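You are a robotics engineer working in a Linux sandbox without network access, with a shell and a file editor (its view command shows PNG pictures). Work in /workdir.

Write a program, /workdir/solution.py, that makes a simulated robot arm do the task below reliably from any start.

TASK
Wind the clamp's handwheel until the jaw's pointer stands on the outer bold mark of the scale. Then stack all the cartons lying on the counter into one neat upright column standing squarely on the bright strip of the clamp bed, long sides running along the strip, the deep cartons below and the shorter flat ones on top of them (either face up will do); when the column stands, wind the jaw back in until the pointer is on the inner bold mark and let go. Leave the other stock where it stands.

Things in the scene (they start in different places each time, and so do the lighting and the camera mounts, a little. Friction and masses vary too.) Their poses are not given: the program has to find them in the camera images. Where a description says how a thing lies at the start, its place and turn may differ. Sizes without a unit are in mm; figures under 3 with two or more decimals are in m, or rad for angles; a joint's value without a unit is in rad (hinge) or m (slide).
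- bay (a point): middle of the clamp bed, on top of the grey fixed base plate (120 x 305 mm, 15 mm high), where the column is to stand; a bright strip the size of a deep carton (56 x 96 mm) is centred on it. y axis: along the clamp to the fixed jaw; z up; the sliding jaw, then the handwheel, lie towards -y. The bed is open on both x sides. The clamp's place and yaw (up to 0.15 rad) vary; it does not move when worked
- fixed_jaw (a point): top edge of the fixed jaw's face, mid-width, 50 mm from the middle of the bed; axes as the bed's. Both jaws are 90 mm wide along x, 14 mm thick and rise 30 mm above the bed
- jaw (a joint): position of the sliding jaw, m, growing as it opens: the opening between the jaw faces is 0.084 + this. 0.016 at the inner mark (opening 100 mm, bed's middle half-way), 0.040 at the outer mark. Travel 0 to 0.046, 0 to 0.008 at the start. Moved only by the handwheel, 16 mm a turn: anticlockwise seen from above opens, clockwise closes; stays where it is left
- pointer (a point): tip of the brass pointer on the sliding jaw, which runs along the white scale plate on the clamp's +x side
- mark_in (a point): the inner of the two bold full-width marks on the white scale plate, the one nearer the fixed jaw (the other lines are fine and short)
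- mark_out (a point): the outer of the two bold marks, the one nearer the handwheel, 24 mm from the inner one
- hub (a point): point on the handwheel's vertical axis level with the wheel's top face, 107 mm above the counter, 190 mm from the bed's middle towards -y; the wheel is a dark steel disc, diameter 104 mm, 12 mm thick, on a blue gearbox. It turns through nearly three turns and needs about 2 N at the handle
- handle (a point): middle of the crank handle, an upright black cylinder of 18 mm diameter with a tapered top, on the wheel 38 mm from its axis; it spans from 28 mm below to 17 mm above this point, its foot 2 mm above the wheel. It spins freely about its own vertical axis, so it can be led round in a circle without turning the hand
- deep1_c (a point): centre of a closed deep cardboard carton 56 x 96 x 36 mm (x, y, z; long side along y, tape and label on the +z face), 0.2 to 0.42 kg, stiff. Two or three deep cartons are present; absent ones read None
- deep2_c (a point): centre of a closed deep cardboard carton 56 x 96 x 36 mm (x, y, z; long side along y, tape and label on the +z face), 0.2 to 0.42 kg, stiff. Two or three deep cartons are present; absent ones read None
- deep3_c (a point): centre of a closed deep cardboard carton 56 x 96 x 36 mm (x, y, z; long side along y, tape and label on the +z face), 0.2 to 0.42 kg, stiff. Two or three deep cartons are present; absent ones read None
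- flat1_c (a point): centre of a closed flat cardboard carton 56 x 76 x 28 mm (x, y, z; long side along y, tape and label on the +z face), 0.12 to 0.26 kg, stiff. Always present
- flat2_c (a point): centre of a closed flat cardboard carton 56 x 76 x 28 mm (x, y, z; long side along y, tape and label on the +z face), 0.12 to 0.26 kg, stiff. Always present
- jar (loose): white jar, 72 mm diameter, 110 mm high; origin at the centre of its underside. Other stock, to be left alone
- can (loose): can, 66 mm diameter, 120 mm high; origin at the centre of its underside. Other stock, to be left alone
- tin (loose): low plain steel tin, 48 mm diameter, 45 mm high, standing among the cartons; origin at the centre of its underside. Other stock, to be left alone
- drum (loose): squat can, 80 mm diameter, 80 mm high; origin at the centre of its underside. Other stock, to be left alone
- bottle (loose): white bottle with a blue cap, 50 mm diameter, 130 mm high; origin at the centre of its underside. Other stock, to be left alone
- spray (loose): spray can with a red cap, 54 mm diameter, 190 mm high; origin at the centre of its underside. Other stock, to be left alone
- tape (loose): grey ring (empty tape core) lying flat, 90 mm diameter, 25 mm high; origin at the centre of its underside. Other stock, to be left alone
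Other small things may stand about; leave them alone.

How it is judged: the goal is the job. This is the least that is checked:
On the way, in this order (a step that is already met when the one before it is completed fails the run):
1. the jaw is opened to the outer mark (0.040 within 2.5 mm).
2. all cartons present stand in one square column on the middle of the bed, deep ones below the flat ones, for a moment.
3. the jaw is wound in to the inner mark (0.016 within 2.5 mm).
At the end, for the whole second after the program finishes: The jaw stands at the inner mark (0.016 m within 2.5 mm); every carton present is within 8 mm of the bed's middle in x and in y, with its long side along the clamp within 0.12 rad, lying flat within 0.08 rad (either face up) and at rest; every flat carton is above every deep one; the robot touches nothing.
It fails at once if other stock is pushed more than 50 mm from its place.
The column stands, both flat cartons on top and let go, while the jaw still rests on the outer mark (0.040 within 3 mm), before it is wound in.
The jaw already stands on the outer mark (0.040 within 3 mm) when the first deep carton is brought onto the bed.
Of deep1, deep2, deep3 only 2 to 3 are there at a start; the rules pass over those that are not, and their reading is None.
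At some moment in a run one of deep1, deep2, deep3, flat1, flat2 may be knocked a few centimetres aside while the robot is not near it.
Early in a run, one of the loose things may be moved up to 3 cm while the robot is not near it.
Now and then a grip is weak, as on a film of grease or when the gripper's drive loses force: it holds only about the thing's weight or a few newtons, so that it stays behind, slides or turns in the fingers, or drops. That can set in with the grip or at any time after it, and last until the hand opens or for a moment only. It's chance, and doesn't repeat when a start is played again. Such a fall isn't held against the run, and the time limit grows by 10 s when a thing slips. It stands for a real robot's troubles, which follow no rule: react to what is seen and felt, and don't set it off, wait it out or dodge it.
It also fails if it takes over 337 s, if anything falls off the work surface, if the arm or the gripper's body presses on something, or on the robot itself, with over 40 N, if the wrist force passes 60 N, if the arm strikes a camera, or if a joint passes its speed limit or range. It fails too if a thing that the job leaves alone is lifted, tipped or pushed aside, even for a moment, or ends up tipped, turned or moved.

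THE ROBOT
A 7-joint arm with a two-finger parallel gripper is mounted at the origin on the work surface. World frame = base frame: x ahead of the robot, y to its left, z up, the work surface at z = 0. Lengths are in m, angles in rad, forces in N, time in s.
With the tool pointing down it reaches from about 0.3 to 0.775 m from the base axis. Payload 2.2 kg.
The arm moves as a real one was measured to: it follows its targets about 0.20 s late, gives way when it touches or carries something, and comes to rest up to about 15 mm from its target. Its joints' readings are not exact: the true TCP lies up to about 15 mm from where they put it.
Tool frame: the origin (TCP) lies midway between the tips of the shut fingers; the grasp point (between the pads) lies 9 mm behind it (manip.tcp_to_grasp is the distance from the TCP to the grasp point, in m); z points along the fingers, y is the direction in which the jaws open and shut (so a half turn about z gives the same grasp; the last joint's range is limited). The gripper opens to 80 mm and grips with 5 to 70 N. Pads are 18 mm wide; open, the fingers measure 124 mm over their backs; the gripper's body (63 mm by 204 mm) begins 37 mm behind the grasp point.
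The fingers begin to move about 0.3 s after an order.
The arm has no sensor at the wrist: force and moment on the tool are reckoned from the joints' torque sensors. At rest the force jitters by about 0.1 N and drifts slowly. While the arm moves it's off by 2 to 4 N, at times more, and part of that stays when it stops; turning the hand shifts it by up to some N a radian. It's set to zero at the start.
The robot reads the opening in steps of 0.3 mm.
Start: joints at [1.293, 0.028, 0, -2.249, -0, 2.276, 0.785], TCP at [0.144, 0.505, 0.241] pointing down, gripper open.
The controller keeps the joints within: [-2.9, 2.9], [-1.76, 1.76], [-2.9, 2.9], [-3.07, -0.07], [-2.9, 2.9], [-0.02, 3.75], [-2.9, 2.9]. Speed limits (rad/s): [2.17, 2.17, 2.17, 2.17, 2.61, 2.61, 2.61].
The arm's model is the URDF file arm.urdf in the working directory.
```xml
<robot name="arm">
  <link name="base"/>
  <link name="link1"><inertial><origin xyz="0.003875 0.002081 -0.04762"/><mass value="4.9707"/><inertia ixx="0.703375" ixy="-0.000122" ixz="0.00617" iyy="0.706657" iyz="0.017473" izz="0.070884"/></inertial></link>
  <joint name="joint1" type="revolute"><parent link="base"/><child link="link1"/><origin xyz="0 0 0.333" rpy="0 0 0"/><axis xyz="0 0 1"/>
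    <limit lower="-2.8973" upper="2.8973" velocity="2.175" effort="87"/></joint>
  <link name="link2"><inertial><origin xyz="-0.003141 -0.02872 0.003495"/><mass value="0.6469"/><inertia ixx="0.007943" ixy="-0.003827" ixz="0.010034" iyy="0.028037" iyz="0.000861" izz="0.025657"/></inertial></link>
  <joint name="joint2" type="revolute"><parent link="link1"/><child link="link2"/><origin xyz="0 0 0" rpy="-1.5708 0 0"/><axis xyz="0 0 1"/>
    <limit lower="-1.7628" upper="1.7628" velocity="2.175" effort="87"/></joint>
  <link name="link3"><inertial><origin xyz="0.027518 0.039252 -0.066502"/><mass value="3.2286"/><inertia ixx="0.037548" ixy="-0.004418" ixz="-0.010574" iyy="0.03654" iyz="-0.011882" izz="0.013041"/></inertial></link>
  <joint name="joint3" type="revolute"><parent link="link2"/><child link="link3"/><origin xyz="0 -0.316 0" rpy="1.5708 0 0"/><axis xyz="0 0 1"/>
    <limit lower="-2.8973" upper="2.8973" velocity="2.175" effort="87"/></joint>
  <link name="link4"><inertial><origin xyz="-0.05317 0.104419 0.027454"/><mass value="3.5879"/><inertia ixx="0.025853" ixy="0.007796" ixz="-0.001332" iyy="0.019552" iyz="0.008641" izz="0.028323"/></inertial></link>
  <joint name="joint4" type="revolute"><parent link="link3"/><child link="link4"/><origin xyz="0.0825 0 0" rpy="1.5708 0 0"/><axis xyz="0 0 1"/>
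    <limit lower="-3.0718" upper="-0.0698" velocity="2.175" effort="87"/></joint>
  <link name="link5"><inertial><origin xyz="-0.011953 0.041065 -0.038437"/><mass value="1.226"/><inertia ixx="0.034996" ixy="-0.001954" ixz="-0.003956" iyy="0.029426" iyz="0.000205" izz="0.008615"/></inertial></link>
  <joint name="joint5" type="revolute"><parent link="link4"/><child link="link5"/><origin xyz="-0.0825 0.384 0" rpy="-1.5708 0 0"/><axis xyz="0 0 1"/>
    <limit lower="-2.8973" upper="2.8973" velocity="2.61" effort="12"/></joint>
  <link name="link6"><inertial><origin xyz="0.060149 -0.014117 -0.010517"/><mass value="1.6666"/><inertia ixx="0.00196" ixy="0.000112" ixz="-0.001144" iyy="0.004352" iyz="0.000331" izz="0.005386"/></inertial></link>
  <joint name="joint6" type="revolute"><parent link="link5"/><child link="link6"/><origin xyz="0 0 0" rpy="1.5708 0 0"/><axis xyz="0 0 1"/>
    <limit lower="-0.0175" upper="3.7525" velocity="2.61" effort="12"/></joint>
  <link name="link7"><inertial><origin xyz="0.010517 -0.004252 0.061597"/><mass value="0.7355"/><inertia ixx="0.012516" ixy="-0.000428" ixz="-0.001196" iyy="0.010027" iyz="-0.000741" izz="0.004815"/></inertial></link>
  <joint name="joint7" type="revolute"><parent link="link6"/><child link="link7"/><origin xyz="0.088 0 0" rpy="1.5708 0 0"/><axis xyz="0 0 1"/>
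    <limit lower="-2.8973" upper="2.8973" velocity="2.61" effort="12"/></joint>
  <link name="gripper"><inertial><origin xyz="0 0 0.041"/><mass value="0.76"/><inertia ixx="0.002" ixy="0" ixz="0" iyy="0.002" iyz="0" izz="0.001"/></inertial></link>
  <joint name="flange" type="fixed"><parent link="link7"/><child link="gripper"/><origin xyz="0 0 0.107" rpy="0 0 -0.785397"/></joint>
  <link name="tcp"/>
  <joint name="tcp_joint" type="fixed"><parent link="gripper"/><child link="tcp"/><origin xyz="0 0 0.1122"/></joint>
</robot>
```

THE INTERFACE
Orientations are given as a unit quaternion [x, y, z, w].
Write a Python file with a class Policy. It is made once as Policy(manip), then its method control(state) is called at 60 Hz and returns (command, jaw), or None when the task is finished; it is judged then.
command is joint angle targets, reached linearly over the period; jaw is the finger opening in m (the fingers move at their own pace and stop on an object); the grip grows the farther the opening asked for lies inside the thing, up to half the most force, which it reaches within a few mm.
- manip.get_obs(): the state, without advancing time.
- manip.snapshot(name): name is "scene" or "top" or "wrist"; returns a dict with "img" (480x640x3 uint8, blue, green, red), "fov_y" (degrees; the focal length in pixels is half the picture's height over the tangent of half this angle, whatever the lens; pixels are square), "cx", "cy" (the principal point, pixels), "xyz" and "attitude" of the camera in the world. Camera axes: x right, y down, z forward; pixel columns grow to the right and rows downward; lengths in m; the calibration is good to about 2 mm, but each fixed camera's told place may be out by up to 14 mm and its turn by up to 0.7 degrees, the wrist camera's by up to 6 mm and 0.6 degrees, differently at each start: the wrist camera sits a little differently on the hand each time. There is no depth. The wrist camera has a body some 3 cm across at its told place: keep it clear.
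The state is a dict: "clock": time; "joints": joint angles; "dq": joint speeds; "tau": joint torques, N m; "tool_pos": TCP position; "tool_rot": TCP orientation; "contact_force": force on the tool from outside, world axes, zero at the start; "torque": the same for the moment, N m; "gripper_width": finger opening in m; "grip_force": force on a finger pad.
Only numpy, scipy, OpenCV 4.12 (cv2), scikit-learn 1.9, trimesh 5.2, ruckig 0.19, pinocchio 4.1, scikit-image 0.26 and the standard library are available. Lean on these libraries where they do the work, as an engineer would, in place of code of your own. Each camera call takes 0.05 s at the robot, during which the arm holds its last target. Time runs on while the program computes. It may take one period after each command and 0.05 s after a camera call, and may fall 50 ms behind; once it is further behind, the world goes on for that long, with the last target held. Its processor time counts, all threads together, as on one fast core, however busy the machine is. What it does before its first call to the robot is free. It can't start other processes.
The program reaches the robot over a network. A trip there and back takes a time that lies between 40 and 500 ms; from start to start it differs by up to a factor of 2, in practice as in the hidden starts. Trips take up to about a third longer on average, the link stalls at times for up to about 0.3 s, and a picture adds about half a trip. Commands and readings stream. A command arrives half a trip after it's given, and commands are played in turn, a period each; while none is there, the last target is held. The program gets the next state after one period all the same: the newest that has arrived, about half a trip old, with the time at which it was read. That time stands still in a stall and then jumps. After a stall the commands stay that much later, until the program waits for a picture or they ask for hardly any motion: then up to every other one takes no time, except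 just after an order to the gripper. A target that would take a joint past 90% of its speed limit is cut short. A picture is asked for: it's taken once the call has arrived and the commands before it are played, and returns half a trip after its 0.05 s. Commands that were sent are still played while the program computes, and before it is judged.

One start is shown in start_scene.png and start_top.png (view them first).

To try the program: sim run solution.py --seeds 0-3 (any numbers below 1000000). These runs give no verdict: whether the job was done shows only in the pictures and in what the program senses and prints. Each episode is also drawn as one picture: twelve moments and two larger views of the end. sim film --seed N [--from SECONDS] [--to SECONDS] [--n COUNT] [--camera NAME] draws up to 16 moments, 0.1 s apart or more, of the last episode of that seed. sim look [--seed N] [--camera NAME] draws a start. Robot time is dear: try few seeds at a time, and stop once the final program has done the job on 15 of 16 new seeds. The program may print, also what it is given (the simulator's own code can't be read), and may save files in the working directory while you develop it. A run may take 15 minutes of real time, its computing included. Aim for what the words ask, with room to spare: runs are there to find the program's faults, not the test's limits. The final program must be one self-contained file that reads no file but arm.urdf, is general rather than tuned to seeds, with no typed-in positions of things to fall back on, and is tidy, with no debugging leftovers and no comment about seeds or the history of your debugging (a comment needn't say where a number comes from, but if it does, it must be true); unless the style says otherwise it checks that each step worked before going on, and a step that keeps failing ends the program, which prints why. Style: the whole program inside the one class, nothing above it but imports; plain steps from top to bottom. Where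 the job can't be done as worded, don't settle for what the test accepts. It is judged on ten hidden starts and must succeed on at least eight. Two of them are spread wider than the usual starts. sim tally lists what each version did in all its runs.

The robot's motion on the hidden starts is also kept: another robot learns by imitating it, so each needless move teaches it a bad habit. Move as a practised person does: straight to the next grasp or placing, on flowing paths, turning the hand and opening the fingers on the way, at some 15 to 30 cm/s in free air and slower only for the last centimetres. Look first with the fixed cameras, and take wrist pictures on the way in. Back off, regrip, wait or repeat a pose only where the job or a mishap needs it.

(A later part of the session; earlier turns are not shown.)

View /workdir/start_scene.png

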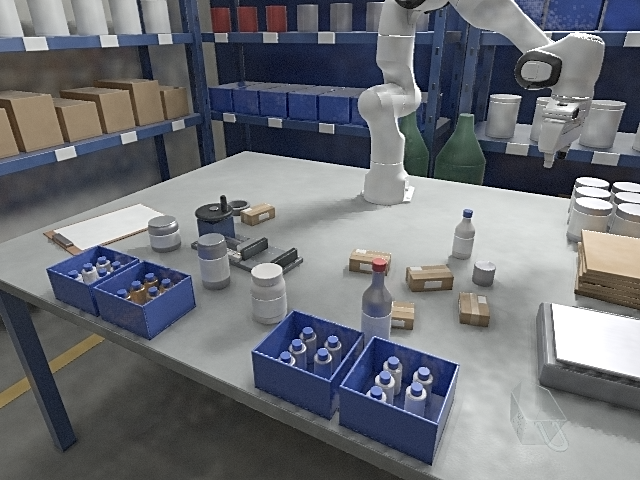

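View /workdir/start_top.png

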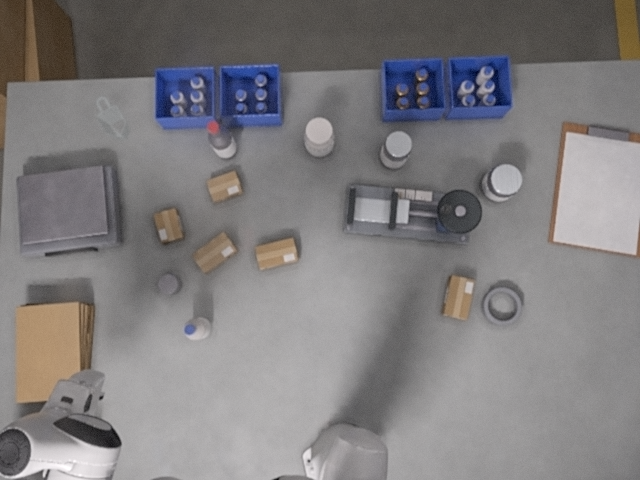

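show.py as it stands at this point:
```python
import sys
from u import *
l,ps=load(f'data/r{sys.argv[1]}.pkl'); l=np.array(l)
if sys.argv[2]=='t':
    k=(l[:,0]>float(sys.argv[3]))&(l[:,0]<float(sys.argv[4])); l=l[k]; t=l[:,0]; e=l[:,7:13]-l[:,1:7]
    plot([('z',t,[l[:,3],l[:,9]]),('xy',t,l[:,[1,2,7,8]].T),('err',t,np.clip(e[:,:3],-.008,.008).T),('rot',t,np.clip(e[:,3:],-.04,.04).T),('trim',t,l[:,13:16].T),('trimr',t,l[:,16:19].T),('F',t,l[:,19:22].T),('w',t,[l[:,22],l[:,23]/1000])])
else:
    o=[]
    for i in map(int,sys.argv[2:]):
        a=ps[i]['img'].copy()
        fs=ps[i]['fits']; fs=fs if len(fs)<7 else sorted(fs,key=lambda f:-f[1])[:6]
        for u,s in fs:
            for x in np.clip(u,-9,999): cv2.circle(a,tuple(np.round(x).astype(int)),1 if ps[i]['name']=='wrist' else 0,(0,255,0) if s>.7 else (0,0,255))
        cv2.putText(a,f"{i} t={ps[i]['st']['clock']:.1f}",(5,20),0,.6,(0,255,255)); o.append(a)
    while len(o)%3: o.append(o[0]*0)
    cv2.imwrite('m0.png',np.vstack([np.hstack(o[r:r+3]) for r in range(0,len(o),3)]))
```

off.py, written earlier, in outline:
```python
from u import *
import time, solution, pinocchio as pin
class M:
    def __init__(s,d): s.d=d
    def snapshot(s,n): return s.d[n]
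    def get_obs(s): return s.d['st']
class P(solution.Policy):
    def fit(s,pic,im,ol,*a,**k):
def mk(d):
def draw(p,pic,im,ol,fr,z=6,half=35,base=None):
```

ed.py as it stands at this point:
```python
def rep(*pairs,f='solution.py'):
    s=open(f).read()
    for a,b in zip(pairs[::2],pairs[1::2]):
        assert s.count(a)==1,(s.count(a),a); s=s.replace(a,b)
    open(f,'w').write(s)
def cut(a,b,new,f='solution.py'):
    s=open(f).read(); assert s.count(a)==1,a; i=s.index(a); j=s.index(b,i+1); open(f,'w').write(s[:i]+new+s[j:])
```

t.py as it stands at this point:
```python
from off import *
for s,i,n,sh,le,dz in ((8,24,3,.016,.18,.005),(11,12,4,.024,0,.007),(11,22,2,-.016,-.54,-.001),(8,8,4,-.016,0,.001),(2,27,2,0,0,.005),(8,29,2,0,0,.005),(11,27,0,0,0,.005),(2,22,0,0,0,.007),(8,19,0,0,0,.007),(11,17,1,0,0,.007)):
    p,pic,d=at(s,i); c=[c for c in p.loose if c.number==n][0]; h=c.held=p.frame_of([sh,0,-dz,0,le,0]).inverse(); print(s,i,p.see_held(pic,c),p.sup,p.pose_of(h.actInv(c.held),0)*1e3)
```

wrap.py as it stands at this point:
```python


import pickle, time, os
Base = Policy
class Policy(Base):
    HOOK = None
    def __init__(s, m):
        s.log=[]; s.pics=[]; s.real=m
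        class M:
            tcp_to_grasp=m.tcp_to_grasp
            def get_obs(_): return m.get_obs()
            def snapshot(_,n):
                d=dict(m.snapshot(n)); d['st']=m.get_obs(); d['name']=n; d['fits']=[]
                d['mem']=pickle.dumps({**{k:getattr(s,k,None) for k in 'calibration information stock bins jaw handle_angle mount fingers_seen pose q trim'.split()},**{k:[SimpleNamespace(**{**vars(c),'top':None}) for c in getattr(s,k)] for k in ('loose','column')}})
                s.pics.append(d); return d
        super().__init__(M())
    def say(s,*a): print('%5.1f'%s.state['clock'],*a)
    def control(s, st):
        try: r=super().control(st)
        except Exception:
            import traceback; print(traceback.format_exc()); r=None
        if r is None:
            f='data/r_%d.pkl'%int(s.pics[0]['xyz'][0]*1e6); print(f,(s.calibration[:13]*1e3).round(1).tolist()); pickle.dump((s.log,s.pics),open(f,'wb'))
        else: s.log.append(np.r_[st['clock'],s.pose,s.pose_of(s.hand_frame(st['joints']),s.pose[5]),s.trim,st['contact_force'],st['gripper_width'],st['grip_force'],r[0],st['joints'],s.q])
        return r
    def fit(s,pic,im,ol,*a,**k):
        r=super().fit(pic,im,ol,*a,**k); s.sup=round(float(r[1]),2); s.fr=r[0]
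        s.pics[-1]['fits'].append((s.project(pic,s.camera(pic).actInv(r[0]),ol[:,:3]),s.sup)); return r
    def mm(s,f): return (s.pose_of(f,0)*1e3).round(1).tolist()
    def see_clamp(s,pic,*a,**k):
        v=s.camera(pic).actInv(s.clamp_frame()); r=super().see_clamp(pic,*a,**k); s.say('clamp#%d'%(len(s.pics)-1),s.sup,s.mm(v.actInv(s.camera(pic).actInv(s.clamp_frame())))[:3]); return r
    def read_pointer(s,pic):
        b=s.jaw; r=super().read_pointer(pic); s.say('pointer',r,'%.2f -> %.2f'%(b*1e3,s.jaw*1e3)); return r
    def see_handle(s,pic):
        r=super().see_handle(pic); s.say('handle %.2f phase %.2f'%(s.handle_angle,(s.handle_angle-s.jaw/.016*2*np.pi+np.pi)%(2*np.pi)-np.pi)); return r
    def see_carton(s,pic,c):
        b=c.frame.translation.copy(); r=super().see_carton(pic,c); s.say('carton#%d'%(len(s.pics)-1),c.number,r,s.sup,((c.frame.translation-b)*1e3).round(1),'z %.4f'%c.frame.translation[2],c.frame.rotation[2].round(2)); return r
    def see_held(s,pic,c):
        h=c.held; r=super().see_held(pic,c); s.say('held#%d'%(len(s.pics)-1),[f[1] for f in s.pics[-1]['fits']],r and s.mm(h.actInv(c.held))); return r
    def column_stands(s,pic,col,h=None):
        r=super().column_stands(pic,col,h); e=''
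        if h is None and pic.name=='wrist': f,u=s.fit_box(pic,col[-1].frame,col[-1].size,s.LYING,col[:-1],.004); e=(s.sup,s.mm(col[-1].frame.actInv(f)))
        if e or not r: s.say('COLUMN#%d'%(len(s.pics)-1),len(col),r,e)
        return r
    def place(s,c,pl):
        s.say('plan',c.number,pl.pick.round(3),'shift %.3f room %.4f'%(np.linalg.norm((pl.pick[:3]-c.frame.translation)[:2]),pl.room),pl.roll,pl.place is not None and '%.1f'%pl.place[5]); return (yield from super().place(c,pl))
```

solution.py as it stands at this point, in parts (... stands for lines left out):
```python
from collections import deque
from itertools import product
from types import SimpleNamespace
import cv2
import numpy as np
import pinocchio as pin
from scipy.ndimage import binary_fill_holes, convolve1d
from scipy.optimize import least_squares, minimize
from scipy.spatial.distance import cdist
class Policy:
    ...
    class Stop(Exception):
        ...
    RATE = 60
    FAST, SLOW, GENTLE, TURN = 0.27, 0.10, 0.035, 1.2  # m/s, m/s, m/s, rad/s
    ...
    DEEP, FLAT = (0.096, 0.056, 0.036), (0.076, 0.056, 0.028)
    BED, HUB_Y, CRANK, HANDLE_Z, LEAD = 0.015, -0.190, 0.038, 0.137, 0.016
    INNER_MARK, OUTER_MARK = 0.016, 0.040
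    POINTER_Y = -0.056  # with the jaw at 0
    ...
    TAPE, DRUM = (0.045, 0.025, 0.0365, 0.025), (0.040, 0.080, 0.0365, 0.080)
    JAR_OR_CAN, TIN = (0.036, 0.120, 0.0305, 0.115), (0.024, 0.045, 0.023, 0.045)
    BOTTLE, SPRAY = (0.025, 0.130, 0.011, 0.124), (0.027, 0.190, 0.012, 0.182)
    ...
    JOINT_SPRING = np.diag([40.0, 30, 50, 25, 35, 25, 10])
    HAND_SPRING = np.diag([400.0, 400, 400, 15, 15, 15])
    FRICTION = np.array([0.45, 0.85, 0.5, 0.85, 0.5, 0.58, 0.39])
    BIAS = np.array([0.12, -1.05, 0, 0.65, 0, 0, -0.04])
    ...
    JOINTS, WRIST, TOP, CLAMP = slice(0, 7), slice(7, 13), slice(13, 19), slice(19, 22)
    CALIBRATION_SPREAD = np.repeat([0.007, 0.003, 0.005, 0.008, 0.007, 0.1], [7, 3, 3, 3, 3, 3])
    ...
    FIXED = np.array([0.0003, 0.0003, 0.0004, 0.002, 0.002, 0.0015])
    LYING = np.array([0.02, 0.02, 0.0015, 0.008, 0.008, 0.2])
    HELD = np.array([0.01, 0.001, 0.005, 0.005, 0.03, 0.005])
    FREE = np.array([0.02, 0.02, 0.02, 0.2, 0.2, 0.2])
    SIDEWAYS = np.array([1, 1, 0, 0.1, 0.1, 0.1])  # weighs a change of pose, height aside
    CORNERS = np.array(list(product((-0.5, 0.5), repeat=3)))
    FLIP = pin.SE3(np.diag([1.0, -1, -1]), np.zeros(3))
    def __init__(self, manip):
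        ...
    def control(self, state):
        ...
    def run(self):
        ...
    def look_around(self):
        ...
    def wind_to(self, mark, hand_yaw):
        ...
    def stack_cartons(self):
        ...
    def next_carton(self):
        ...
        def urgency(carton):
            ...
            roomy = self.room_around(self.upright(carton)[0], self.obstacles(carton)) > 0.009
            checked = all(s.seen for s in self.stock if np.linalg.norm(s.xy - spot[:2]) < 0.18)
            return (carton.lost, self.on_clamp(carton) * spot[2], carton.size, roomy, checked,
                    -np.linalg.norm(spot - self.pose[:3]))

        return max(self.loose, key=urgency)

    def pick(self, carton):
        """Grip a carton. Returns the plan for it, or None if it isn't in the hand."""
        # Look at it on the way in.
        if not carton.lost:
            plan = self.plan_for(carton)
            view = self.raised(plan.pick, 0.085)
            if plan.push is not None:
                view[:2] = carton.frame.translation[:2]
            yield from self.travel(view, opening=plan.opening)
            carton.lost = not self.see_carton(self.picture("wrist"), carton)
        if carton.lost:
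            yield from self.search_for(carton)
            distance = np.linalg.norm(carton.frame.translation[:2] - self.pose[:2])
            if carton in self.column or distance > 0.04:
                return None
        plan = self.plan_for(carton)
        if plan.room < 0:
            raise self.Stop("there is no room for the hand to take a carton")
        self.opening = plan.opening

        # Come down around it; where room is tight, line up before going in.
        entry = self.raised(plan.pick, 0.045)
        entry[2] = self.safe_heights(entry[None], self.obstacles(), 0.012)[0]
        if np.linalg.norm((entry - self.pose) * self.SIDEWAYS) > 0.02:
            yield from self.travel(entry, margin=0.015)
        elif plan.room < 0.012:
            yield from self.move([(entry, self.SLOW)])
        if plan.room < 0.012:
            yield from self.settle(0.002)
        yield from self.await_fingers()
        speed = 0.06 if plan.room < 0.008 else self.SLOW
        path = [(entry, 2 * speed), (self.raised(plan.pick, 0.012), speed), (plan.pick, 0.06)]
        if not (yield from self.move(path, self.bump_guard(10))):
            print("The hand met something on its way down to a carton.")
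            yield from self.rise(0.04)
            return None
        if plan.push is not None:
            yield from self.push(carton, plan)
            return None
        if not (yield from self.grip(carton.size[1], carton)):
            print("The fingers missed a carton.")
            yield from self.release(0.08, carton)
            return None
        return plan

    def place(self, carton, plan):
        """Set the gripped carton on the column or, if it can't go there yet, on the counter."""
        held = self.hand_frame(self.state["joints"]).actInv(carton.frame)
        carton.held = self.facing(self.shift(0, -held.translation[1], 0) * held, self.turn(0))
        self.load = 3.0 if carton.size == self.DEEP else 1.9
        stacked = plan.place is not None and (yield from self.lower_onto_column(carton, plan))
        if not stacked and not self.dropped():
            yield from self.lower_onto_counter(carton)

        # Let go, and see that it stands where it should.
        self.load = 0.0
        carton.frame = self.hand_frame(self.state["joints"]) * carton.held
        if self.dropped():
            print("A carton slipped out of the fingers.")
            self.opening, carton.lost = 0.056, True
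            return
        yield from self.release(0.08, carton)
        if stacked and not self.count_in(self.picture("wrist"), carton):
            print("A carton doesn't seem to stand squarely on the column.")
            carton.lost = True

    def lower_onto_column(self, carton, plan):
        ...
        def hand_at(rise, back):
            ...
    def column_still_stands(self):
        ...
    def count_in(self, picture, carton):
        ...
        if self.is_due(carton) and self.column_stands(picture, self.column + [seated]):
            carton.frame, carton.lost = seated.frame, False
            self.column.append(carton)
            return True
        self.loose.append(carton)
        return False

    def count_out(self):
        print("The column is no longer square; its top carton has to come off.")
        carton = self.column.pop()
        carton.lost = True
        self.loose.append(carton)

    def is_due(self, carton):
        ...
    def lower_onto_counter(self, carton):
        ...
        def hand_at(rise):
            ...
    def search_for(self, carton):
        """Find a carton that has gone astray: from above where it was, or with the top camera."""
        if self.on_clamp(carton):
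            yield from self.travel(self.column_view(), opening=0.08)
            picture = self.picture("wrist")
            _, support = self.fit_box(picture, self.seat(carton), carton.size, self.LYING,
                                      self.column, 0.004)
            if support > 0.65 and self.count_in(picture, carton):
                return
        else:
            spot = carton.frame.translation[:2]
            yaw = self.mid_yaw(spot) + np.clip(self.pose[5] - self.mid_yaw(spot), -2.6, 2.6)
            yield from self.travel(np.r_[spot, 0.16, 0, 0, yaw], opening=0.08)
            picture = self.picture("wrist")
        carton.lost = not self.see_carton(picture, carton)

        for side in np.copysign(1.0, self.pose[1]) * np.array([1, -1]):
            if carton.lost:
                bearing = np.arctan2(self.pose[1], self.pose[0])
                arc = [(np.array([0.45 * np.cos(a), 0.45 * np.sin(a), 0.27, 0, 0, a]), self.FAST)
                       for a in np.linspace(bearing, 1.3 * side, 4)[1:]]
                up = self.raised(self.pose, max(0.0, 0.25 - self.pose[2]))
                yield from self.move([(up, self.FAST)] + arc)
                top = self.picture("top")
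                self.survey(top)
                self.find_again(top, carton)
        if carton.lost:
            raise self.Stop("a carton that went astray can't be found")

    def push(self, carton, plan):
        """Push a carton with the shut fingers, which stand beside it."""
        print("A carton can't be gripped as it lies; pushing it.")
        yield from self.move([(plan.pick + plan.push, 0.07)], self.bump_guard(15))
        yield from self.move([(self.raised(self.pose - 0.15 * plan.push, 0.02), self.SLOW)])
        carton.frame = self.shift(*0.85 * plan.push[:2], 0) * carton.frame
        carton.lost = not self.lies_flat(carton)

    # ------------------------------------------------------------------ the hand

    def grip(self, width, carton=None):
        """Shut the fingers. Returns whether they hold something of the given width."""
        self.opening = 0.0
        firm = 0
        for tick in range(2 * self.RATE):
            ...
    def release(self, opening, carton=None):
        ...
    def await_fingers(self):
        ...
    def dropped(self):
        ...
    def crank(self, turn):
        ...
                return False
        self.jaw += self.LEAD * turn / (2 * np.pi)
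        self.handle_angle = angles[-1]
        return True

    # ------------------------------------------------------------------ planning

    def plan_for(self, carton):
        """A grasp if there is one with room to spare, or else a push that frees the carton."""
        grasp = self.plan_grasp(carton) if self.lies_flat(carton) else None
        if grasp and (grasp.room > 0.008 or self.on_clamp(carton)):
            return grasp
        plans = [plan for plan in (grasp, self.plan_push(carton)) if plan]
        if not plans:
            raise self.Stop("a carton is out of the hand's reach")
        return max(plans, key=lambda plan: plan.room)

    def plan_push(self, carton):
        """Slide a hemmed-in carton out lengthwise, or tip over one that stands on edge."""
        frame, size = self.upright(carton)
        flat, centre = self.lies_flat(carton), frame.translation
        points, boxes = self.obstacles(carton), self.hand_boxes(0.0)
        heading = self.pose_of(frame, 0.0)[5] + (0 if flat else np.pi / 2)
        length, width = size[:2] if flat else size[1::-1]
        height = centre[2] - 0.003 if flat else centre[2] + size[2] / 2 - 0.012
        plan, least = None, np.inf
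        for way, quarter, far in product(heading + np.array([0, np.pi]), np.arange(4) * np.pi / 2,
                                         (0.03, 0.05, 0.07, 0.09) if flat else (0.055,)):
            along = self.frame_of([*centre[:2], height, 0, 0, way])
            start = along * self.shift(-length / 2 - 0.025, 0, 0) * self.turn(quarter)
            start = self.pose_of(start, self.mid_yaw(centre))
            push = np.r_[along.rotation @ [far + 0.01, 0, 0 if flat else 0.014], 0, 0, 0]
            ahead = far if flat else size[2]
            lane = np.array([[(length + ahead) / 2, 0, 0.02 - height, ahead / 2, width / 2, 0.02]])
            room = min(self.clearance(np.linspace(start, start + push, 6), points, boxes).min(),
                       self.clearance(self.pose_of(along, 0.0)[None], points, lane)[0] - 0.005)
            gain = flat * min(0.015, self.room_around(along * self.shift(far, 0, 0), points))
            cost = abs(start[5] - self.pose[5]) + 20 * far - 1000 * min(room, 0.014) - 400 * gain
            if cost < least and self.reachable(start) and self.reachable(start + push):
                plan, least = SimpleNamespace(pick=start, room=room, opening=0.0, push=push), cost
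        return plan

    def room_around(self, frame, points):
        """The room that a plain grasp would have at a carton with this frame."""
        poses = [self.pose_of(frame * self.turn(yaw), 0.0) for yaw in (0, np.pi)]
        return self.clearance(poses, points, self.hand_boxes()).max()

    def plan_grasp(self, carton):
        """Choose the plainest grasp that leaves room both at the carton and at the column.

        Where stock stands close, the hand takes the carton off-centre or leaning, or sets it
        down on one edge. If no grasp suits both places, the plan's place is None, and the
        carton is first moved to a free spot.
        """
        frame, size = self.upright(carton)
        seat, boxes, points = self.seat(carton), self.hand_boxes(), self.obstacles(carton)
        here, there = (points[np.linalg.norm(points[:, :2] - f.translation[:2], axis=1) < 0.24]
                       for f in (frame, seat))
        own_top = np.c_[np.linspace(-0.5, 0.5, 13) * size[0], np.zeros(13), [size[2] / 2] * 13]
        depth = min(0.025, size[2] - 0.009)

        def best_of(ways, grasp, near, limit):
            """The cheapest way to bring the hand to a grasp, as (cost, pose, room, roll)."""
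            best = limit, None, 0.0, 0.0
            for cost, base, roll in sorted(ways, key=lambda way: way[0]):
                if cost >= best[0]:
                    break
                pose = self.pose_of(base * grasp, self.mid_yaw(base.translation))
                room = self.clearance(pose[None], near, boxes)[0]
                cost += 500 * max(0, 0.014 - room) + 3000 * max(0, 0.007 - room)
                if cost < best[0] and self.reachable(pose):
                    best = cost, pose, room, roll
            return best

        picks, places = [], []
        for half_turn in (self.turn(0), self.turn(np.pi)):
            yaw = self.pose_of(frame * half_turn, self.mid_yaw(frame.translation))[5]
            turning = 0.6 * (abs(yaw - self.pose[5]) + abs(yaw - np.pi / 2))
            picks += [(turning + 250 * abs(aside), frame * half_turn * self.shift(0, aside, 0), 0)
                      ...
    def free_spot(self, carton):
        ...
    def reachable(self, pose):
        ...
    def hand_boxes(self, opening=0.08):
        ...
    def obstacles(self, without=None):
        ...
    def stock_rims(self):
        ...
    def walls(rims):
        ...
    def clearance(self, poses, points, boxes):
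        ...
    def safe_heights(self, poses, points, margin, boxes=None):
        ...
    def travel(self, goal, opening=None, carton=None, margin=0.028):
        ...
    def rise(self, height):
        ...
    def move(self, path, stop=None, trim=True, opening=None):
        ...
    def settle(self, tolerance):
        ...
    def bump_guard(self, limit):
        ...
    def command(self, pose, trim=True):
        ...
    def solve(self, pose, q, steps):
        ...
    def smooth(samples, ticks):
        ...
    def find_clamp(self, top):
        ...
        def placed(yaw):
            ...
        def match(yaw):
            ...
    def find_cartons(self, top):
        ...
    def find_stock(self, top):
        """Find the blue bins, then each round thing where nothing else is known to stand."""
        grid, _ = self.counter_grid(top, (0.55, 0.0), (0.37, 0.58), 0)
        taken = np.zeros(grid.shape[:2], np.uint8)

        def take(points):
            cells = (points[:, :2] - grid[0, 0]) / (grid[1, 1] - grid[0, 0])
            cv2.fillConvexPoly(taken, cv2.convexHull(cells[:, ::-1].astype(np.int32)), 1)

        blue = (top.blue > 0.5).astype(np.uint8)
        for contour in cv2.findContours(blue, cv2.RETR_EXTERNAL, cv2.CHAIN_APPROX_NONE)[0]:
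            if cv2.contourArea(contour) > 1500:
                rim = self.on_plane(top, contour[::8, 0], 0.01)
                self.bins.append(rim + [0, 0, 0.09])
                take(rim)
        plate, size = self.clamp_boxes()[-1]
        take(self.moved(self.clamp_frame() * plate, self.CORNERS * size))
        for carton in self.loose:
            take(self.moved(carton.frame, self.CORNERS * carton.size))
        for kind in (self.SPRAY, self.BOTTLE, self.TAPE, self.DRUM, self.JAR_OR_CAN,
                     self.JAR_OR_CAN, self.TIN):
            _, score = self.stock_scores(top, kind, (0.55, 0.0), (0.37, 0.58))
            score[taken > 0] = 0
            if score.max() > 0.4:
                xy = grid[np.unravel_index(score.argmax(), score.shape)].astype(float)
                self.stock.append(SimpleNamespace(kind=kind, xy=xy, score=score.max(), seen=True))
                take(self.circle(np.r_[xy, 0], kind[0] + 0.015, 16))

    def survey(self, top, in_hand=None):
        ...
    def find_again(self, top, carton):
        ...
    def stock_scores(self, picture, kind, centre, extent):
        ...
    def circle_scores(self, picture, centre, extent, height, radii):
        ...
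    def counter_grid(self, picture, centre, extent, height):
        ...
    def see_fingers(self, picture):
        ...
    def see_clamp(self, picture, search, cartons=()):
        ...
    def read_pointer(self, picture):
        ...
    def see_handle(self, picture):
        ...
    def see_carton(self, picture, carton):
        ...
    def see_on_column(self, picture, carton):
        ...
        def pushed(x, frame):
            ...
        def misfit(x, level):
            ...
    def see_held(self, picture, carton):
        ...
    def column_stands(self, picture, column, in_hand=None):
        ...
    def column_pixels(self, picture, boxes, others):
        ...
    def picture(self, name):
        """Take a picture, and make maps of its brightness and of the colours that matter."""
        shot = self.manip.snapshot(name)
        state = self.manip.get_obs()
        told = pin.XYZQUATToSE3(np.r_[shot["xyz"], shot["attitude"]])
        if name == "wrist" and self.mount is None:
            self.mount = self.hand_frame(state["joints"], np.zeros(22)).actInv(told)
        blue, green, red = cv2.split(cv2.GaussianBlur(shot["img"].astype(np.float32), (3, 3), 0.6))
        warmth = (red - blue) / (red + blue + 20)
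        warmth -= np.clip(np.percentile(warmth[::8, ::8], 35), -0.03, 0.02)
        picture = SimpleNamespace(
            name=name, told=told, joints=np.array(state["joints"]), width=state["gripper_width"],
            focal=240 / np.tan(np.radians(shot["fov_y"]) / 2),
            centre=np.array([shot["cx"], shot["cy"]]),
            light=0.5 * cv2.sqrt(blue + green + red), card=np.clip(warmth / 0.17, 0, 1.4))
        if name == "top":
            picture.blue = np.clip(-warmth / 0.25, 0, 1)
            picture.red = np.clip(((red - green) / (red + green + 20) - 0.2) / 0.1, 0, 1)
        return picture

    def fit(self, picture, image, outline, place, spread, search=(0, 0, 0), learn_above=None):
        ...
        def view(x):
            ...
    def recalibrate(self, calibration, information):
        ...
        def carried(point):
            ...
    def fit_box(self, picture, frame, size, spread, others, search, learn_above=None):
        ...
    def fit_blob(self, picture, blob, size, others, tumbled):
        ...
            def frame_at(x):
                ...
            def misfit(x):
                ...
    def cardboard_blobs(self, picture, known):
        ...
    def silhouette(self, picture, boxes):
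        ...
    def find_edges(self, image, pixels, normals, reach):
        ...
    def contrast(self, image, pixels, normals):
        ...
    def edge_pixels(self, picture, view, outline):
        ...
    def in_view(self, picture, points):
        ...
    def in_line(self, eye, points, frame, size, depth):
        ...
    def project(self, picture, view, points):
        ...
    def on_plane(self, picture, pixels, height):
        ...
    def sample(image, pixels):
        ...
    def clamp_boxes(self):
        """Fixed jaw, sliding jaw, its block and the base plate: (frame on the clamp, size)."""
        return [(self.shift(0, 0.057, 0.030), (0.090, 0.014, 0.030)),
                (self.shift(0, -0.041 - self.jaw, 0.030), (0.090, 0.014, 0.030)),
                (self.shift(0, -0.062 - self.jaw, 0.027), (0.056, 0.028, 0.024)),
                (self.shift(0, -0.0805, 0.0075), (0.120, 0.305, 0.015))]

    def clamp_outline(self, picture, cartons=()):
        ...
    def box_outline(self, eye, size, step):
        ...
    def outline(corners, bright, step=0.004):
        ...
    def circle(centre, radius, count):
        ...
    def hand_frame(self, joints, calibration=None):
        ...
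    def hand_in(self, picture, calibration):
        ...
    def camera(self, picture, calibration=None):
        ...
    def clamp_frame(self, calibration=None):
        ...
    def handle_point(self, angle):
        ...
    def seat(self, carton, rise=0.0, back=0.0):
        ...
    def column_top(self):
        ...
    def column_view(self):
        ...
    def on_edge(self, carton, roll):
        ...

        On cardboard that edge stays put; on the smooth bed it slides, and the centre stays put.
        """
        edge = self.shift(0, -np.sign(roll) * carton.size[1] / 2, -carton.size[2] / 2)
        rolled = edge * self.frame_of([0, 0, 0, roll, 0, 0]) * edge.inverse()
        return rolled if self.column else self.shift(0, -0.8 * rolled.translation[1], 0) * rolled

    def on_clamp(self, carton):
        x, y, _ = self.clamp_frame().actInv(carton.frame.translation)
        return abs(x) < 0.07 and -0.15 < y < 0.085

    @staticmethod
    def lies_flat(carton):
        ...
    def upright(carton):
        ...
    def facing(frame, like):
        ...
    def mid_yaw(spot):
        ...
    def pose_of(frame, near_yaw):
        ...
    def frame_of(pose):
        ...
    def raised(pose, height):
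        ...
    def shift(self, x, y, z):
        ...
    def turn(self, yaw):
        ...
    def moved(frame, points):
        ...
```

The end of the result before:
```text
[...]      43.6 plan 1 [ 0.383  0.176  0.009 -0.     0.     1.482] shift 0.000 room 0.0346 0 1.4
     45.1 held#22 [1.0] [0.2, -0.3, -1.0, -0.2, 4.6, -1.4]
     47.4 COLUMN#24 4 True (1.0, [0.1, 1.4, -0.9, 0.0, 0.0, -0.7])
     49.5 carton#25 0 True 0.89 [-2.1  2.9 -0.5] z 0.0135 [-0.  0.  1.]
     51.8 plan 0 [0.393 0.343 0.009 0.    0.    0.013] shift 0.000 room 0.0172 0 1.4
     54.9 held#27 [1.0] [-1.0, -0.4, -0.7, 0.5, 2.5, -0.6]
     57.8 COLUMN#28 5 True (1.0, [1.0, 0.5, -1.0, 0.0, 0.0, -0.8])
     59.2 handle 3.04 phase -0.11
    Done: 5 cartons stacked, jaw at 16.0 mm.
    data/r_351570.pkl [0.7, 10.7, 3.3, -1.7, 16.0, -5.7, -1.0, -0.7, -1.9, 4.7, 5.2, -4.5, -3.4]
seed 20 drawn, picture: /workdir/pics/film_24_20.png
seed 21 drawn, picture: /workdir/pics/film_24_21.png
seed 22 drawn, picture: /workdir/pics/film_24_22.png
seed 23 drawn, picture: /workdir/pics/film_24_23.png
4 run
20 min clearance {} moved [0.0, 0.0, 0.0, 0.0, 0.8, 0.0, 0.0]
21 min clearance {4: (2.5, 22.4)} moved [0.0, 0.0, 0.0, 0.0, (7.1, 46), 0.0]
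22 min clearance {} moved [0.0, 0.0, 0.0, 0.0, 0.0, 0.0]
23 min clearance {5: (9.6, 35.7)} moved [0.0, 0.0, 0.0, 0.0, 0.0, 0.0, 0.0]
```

```bash
cd /workdir; python show.py 21 2 21 22 23 24 25; mv m0.png a.png; python show.py 22 0 10 12; mv m0.png b.png;  python show.py 20 5 2 9; mv m0.png c.png; python show.py 23 7 15 17; python -c "
from off import *
cv2.imwrite('m0.png',np.vstack([cv2.imread(f) for f in ('a.png','b.png','c.png','m0.png')])); print(at(22,1)[0].stock)"
```

View /workdir/m0.png

```text
[namespace(kind=(0.025, 0.13, 0.011, 0.124), xy=array([0.294, 0.31 ]), score=np.float32(0.57021284), seen=True), namespace(kind=(0.045, 0.025, 0.0365, 0.025), xy=array([ 0.372, -0.284]), score=np.float32(0.9437828), seen=True), namespace(kind=(0.04, 0.08, 0.0365, 0.08), xy=array([ 0.616, -0.41 ]), score=np.float32(1.1112638), seen=True), namespace(kind=(0.036, 0.12, 0.0305, 0.115), xy=array([ 0.73 , -0.176]), score=np.float32(1.1279049), seen=True), namespace(kind=(0.036, 0.12, 0.0305, 0.115), xy=array([0.726, 0.036]), score=np.float32(1.126541), seen=True), namespace(kind=(0.024, 0.045, 0.023, 0.045), xy=array([0.382, 0.25 ]), score=np.float32(0.95858705), seen=True)]
```

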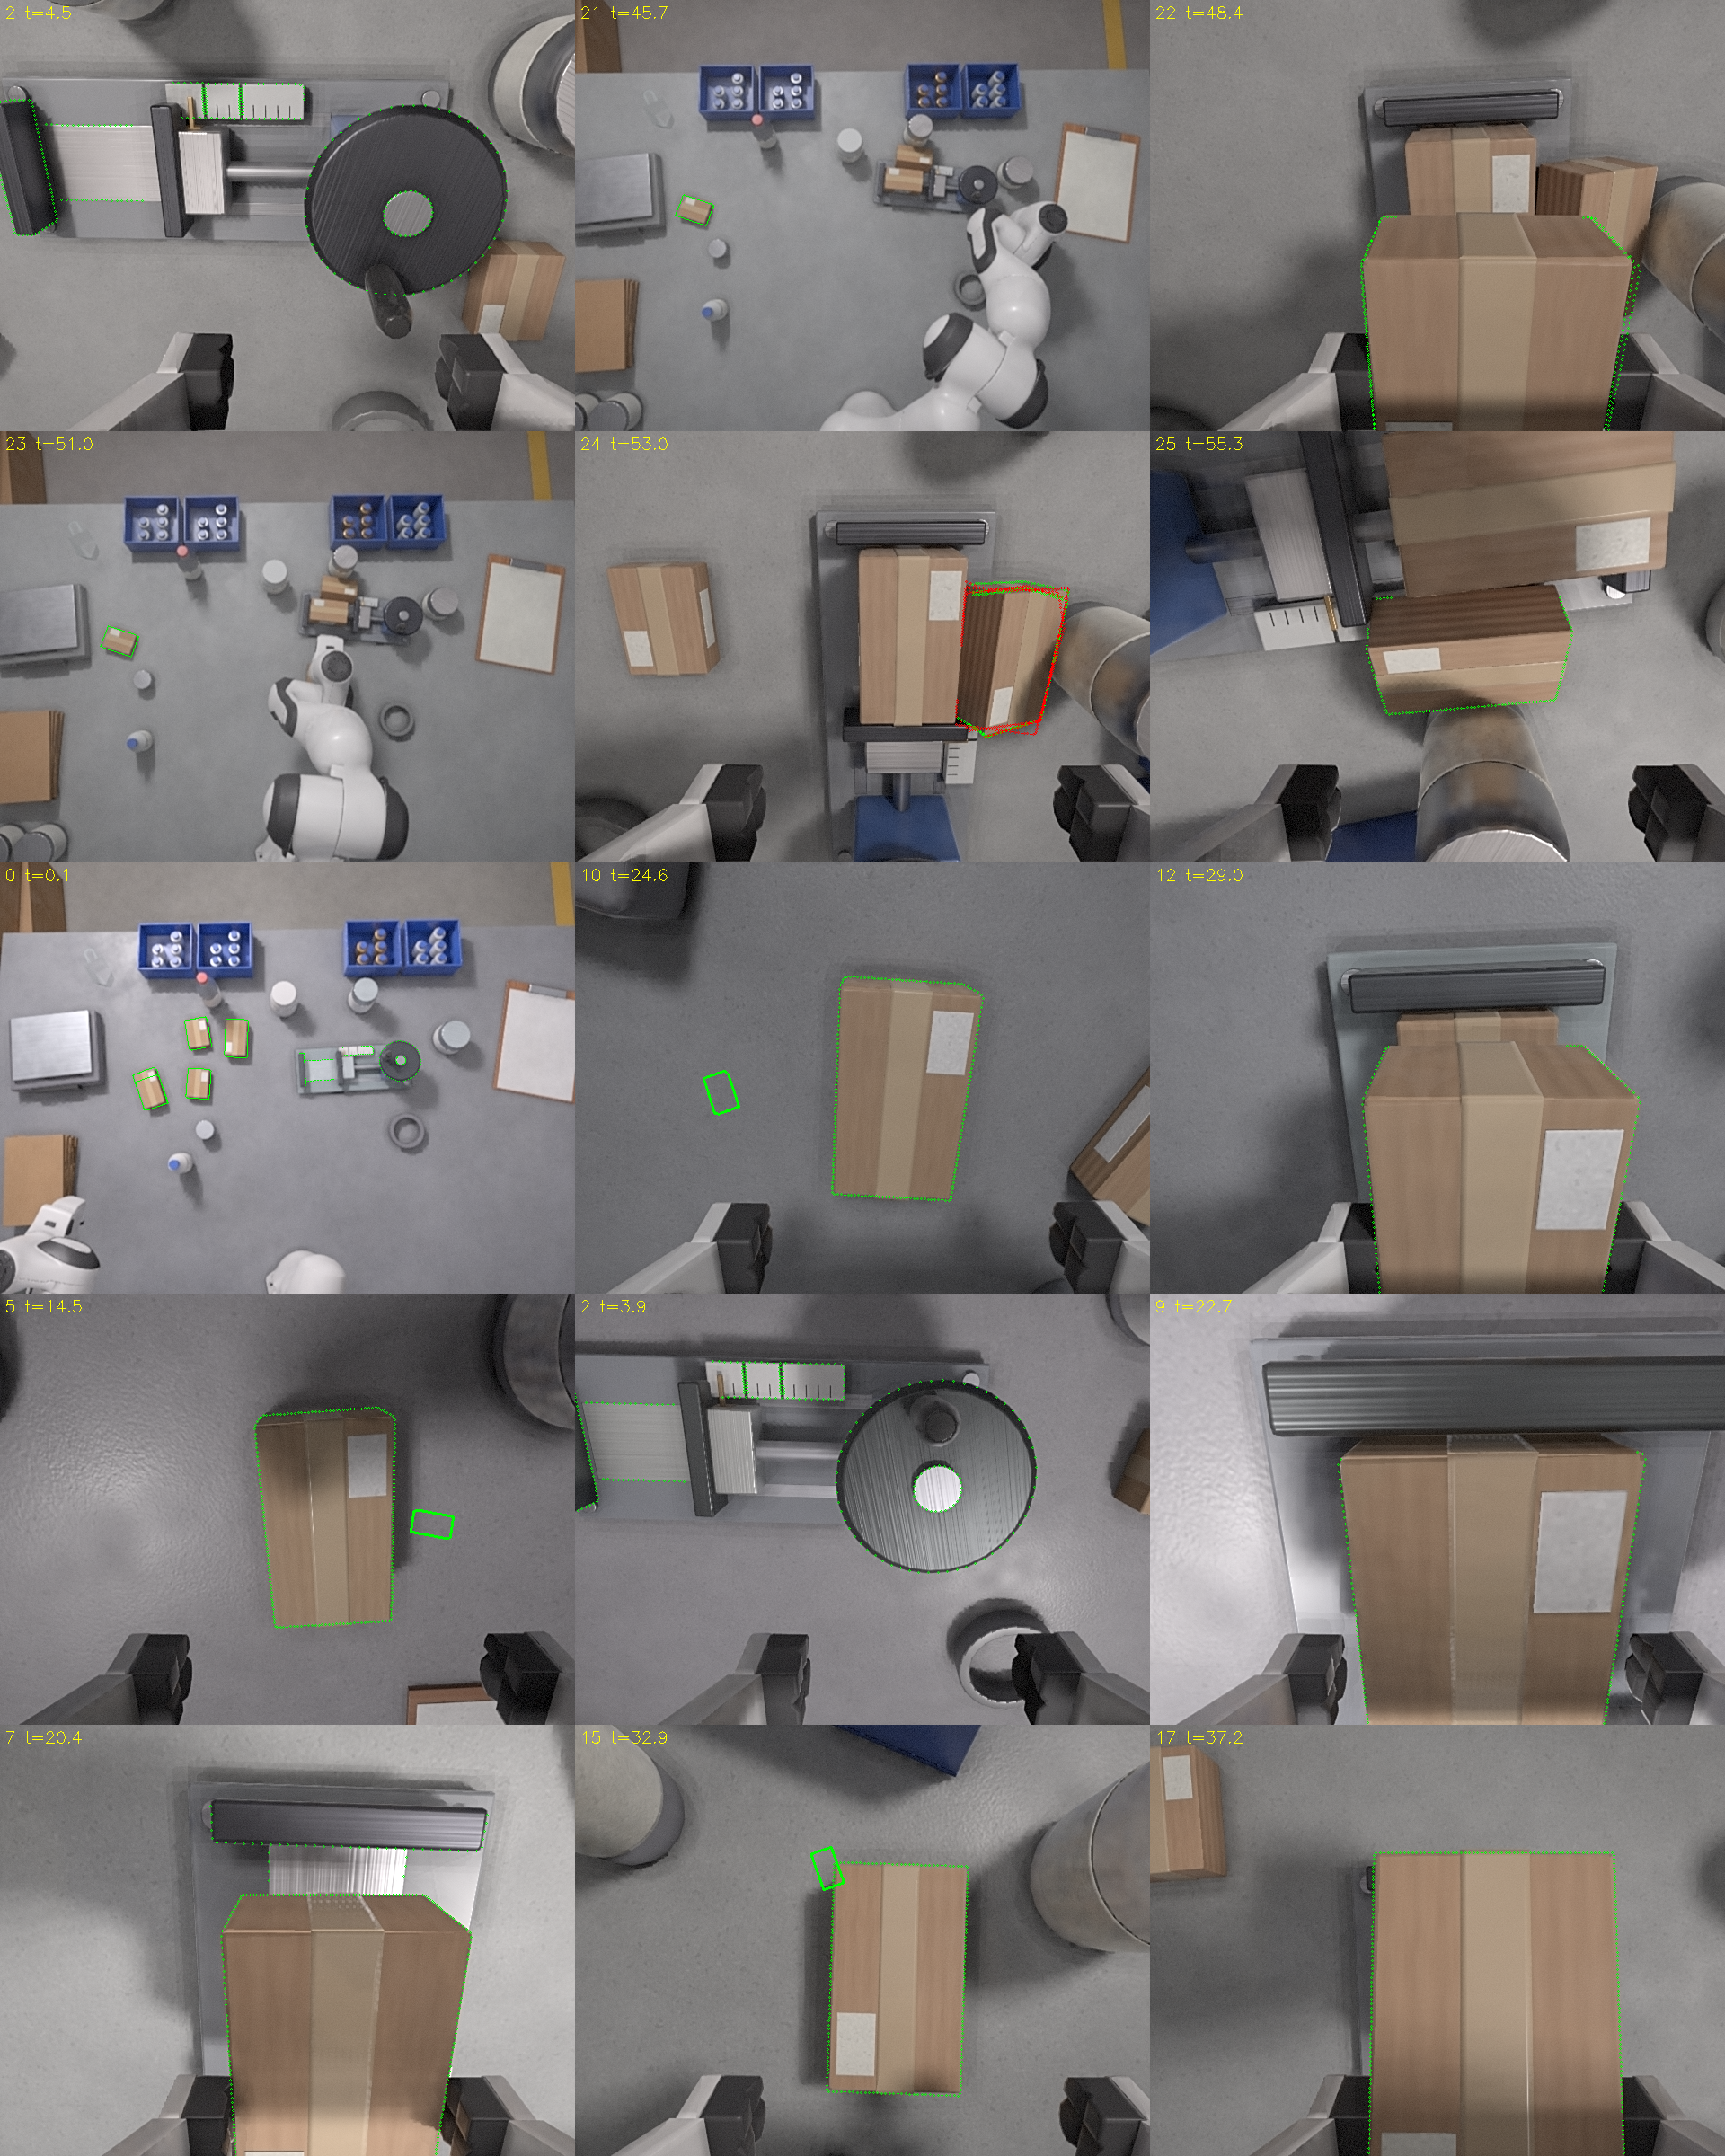

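```bash
cd /workdir; python - <<'E'
from ed import *
rep("""np.clip(-warmth / 0.25, 0, 1)""","np.clip(-warmth / 0.16, 0, 1)",
"""            picture.red = np.clip(((red - green) / (red + green + 20) - 0.2) / 0.1, 0, 1)""",
"""            picture.red = np.clip((red - green - np.abs(green - blue)) / (red + 20) / 0.1 - 1, 0, 1)""",
"            if score.max() > 0.4:\n","            if score.max() > 0.15:\n",
"blue = (top.blue > 0.5)","blue = (top.blue > 0.8)")
cut("    def push(","    # ------------------------------------------------------------------ the hand",'''    def slide(self, carton, plan):
        """Draw a carton out with the shut fingertips pressed on it, or tip it over with them."""
        print("A carton can't be gripped as it lies; shifting it with the fingertips.")
        end = plan.pick + plan.slide
        self.load = -plan.press
        yield from self.move([(self.raised(self.pose, -0.002), 0.01), (end, 0.08)],
                             self.bump_guard(28), trim=False)
        self.load = 0.0
        yield from self.move([(self.raised(self.pose - 0.15 * plan.slide, 0.02), 0.06)], trim=False)
        carton.frame = self.shift(*0.8 * plan.slide[:2], 0) * carton.frame
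        carton.lost = True

''')
cut("    def plan_for","    def room_around",'''    def plan_for(self, carton):
        """A grasp if there is one with room to spare, or else a move that makes one possible."""
        plan = self.plan_grasp(carton) if self.lies_flat(carton) else self.plan_tip(carton)
        if plan and plan.room > (0.003 if self.on_column(carton) else 0.008):
            return plan
        plans = [p for p in (plan, self.plan_drag(carton)) if p and p.room > 0]
        return max(plans, key=lambda p: p.room, default=None)

    def plan_tip(self, carton):
        """A push near the top of a carton that stands on edge, to tip it onto its face."""
        frame, size = self.upright(carton)
        points, boxes = self.obstacles(carton), self.hand_boxes(0.0)
        top = frame.translation + [0, 0, size[2] / 2 - 0.012]
        landing = np.array([[0.02 + size[2] / 2, 0, 0.02 - top[2], size[2] / 2, size[0] / 2, 0.02]])
        plan, least = None, np.inf
        for side, quarter in product((-1, 1), range(4)):
            along = self.frame_of([*top, 0, 0, self.pose_of(frame, 0.0)[5] + side * np.pi / 2])
            start = along * self.shift(-size[1] / 2 - 0.025, 0, 0) * self.turn(quarter * np.pi / 2)
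            start = self.pose_of(start, self.mid_yaw(top))
            slide = np.r_[along.rotation @ [0.065, 0, 0.014], 0, 0, 0]
            room = min(self.clearance(np.linspace(start, start + slide, 5), points, boxes).min(),
                       self.clearance([self.pose_of(along, 0.0)], points, landing)[0] - 0.01)
            cost = abs(start[5] - self.pose[5]) - 500 * min(room, 0.03)
            if cost < least and self.reachable(start) and self.reachable(start + slide):
                least = cost
                plan = SimpleNamespace(pick=start, room=room, opening=0.0, slide=slide, press=0.0)
        return plan

    def plan_drag(self, carton):
        """A way to draw a hemmed-in carton by its top to where it can be gripped."""
        frame, size = self.upright(carton)
        points, boxes = self.obstacles(carton), self.hand_boxes(0.0)
        lying = self.pose_of(frame, 0.0) * [1, 1, 0, 0, 0, 1]
        bottom = self.moved(frame, self.CORNERS * size)[:, 2].min()
        footprint = np.array([[0, 0, 0, size[0] / 2, size[1] / 2, 0.3]])
        hindrances = points[points[:, 2] > bottom + 0.019], self.walls(self.stock_rims())

        # The slides that bring it no nearer to anything close, the most useful first.
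        slides = []
        for angle, far in product(lying[5] + np.arange(12) * np.pi / 6, (0.04, 0.065, 0.09, 0.115)):
            slide = far * np.array([np.cos(angle), np.sin(angle), 0, 0, 0, 0])
            gaps = [self.clearance(np.linspace(lying, lying + slide, 5), near, footprint)
                    for near in hindrances]
            if all(gap.min() > min(gap[0] - 0.002, 0.012) and gap[-1] > 0.012 for gap in gaps):
                end = self.raised(lying + slide, 0.012)
                gain = min(0.02, self.room_around(self.frame_of(end), points))
                if 0.33 < np.linalg.norm(end[:2]) < 0.74:
                    slides.append((40 * far - 400 * gain, slide * (1 + 0.012 / far)))

        holds = []
        for spot, turn, lean in product((0, -0.3, 0.3), np.arange(8) * np.pi / 4, (0, -0.4, 0.4)):
            tip = frame.act(np.array([spot * size[0], 0, size[2] / 2 + 0.002 + 0.01 * abs(lean)]))
            start = self.pose_of(self.frame_of([*tip, 0, lean, lying[5] + turn]), self.mid_yaw(tip))
            holds.append((10 * abs(spot) + 5 * abs(lean) + abs(start[5] - self.pose[5]), start))
        plan, least = None, np.inf
        for (slide_cost, slide), (hold_cost, start) in product(
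                sorted(slides, key=lambda s: s[0])[:8], sorted(holds, key=lambda h: h[0])):
            if slide_cost + hold_cost < least:
                room = self.clearance(np.linspace(start, start + slide, 5), points, boxes).min()
                cost = slide_cost + hold_cost + 2000 * max(0, 0.014 - room)
                if cost < least and self.reachable(start) and self.reachable(start + slide):
                    least = cost
                    plan = SimpleNamespace(pick=start, room=room, opening=0.0, slide=slide,
                                           press=12.0)
        return plan

''')
cut("    def pick(","        if not (yield from self.grip(carton",'''    def pick(self, carton):
        """Grip a carton. Returns the plan for it, or None if it isn't in the hand."""
        # Look at it on the way in.
        plan = None if carton.lost else self.plan_for(carton)
        if plan:
            view = self.raised(plan.pick, 0.085)
            if plan.slide is not None:
                view[:2] = carton.frame.translation[:2]
            yield from self.travel(view, opening=plan.opening)
        if not (plan and self.see_carton(self.picture("wrist"), carton)):
            yield from self.search_for(carton)
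            if carton in self.column or carton.top:
                return None
        plan = self.plan_for(carton)
        if not plan:
            if not (self.column and self.clamp_distance(carton) < 0.14):
                raise self.Stop("there is no room for the hand to take a carton")
            self.count_out("The column is in the way of a fallen carton")
            return None

        # Come down to it; where room is tight, line up before going in.
        self.opening = plan.opening
        near = plan.pick + np.r_[0.018 * self.upright(carton)[0].rotation[:, 2], 0, 0, 0]
        entry = self.raised(near, 0.027)
        entry[2] = self.safe_heights(entry[None], self.obstacles(), 0.012)[0]
        if np.linalg.norm((entry - self.pose) * self.SIDEWAYS) > 0.02:
            yield from self.travel(entry, margin=0.02)
        elif plan.room < 0.012:
            yield from self.move([(entry, self.SLOW)])
        if plan.room < 0.012:
            yield from self.settle(0.002)
        yield from self.await_fingers()
        speed = 0.06 if plan.room < 0.008 else self.SLOW
        path = [(entry, 2 * speed), (near, speed), (plan.pick, 0.07)]
        if not (yield from self.move(path, self.bump_guard(10))):
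            print("The hand met something on its way down to a carton.")
            yield from self.rise(0.04)
            return None
        if plan.slide is not None:
            yield from self.slide(carton, plan)
            return None
''')
rep("push=None","slide=None",
'''    def count_out(self):
        print("The column is no longer square; its top carton has to come off.")''','''    def count_out(self, reason="The column is no longer square"):
        print(f"{reason}; its top carton has to come off.")''',
'''        if self.on_clamp(carton):
            yield from self.travel(self.column_view()''','''        carton.lost = True
        if self.on_clamp(carton):
            yield from self.travel(self.column_view()''',
"    def on_clamp(",'''    def clamp_distance(self, carton):
        return np.linalg.norm(carton.frame.translation[:2] - self.calibration[self.CLAMP][:2])

    def on_column(self, carton):
        return self.clamp_distance(carton) < 0.035

    def on_clamp(''',
"Fixed jaw, sliding jaw, its block and the base plate:","Fixed jaw, sliding jaw, its block, scale and base plate:",
"                (self.shift(0, -0.0805","                (self.shift(0.046, -0.092, 0.0207), (0.022, 0.090, 0.0115)),\n                (self.shift(0, -0.0805")
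E
cat > hook1.py <<'E'


Logged = Policy
class Policy(Logged):
    """dev only: sets one carton down off its seat and pretends it is in the column"""
    CASES={353:(2,0,.036,0),325:(1,.03,.012,.3),344:(3,0,.034,0),362:(2,-.045,.01,.2),329:(3,0,-.036,0),351:(3,.055,0,0),332:(0,-.012,.02,.1),361:(9,0,0,0)}
    sab=False; done=False
    def case(s): return s.CASES.get(int(s.pics[0]['xyz'][0]*1e3),(9,0,0,0))
    def seat(s,c,rise=0.,back=0.):
        f=super().seat(c,rise,back); k=s.case()
        return f*s.frame_of([k[1],k[2],0,0,0,k[3]]) if s.sab else f
    def lower_onto_column(s,c,pl):
        s.sab=not s.done and len(s.column)==s.case()[0]; s.fake=s.sab
        r=yield from super().lower_onto_column(c,pl); s.done|=s.sab; s.sab=False; return r
    def column_stands(s,pic,col,h=None):
        if h is None and s.fake: s.fake=False; s.say('SABOTAGE',s.case()); return True
        return super().column_stands(pic,col,h)
E
python - <<'E'
from ed import *
rep("    def place(s,",'''    def slide(s,c,pl):
        s.say('slide',c.number,pl.pick.round(3),pl.slide[:3].round(3),'room %.4f'%pl.room,pl.press); yield from super().slide(c,pl)
    def place(s,''',f='wrap.py')
s=open('off.py').read().replace('pl.push','pl.slide').replace("if pl.slide is not None","if pl is None: print('   PUSH none')\n        elif pl.slide is not None"); open('off.py','w').write(s)
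E
cat > t.py <<'E'
from off import *
for s in (20,21,22,23):
    ps=load(f'data/r{s}.pkl')[1]; p=mk({'top':ps[0],'wrist':ps[1],'st':ps[1]['st']}); print([(s.xy.round(2).tolist(),round(float(s.score),2)) for s in p.stock])
p,pic,d=at(21,25); c=[c for c in p.loose if c.number==0][0]; t=time.time(); print(p.plan_drag(c),time.time()-t)
E
export OMP_NUM_THREADS=1; python t.py; python off.py | grep -E "PUSH|^[0-9]" | sed -E 's/^([0-9]+) .*\] (\[[^]]*\])$/\1 \2/'
```

```text
[([0.72, 0.23], 0.56), ([0.33, 0.34], 0.57), ([0.29, -0.29], 0.73), ([0.6, -0.35], 1.06), ([0.74, -0.14], 1.13), ([0.8, 0.0], 1.11), ([0.48, 0.26], 0.95)]
[([0.77, 0.27], 0.61), ([0.3, 0.4], 0.57), ([0.35, -0.28], 0.82), ([0.65, -0.41], 0.93), ([0.73, 0.04], 1.12), ([0.76, -0.14], 1.09), ([0.46, 0.4], 0.87)]
[([0.74, 0.24], 0.61), ([0.29, 0.31], 0.58), ([0.37, -0.28], 0.94), ([0.62, -0.41], 1.11), ([0.73, -0.18], 1.13), ([0.73, 0.04], 1.13), ([0.38, 0.25], 0.96)]
[([0.73, 0.26], 0.56), ([0.3, 0.36], 0.58), ([0.32, -0.27], 0.98), ([0.66, -0.47], 1.14), ([0.71, -0.15], 1.15), ([0.78, 0.03], 1.13), ([0.49, 0.31], 0.97)]
None 0.1268632411956787
0 [0.56 0.59 0.98 1.11 1.12 1.07 0.9 ]
1 [0.55 0.58 1.05 1.13 1.12 1.04 0.95]
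2 [0.59 0.57 1.05 1.1  1.12 1.09 0.97]
   PUSH (0.096, 0.056, 0.036) [ 0.6671  0.2411  0.038  -0.     -0.      1.2555] [-0.0519  0.0028] 0.018118291999206088
3 [0.55 0.6  0.91 1.08 1.09 1.02 0.91]
4 [0.56 0.6  0.81 1.12 1.12 1.03 0.81]
5 [0.6  0.59 1.   1.08 1.1  1.09 0.76]
6 [0.56 0.59 0.86 1.11 1.12 1.11 0.87]
7 [0.57 0.58 0.91 1.1  1.14 1.13 0.96]
8 [0.56 0.59 0.99 1.1  1.14 1.08 0.94]
   PUSH (0.096, 0.056, 0.036) [ 0.6889  0.1365  0.038   0.     -0.      1.6819] [-0.0601  0.0481] 0.015942757065097388
9 [0.57 0.57 1.07 1.11 1.1  1.05 0.95]
10 [0.59 0.58 0.83 1.12 1.1  1.06 0.6 ]
11 [0.55 0.58 0.81 0.91 1.08 0.65 0.91]
   PUSH (0.076, 0.056, 0.028) [ 0.4484  0.3147  0.03   -0.     -0.      1.4588] [0.0086 0.0765] 0.031000000000000014
12 [0.59 0.59 0.83 1.15 1.09 1.05 0.95]
13 [0.58 0.58 0.84 1.13 1.14 1.1  0.99]
14 [0.52 0.55 0.89 1.13 1.15 1.13 0.94]
   PUSH (0.096, 0.056, 0.036) [ 0.3782  0.2749  0.038   0.      0.     -0.856 ] [ 0.0505 -0.0582] 0.02867911243673958
```

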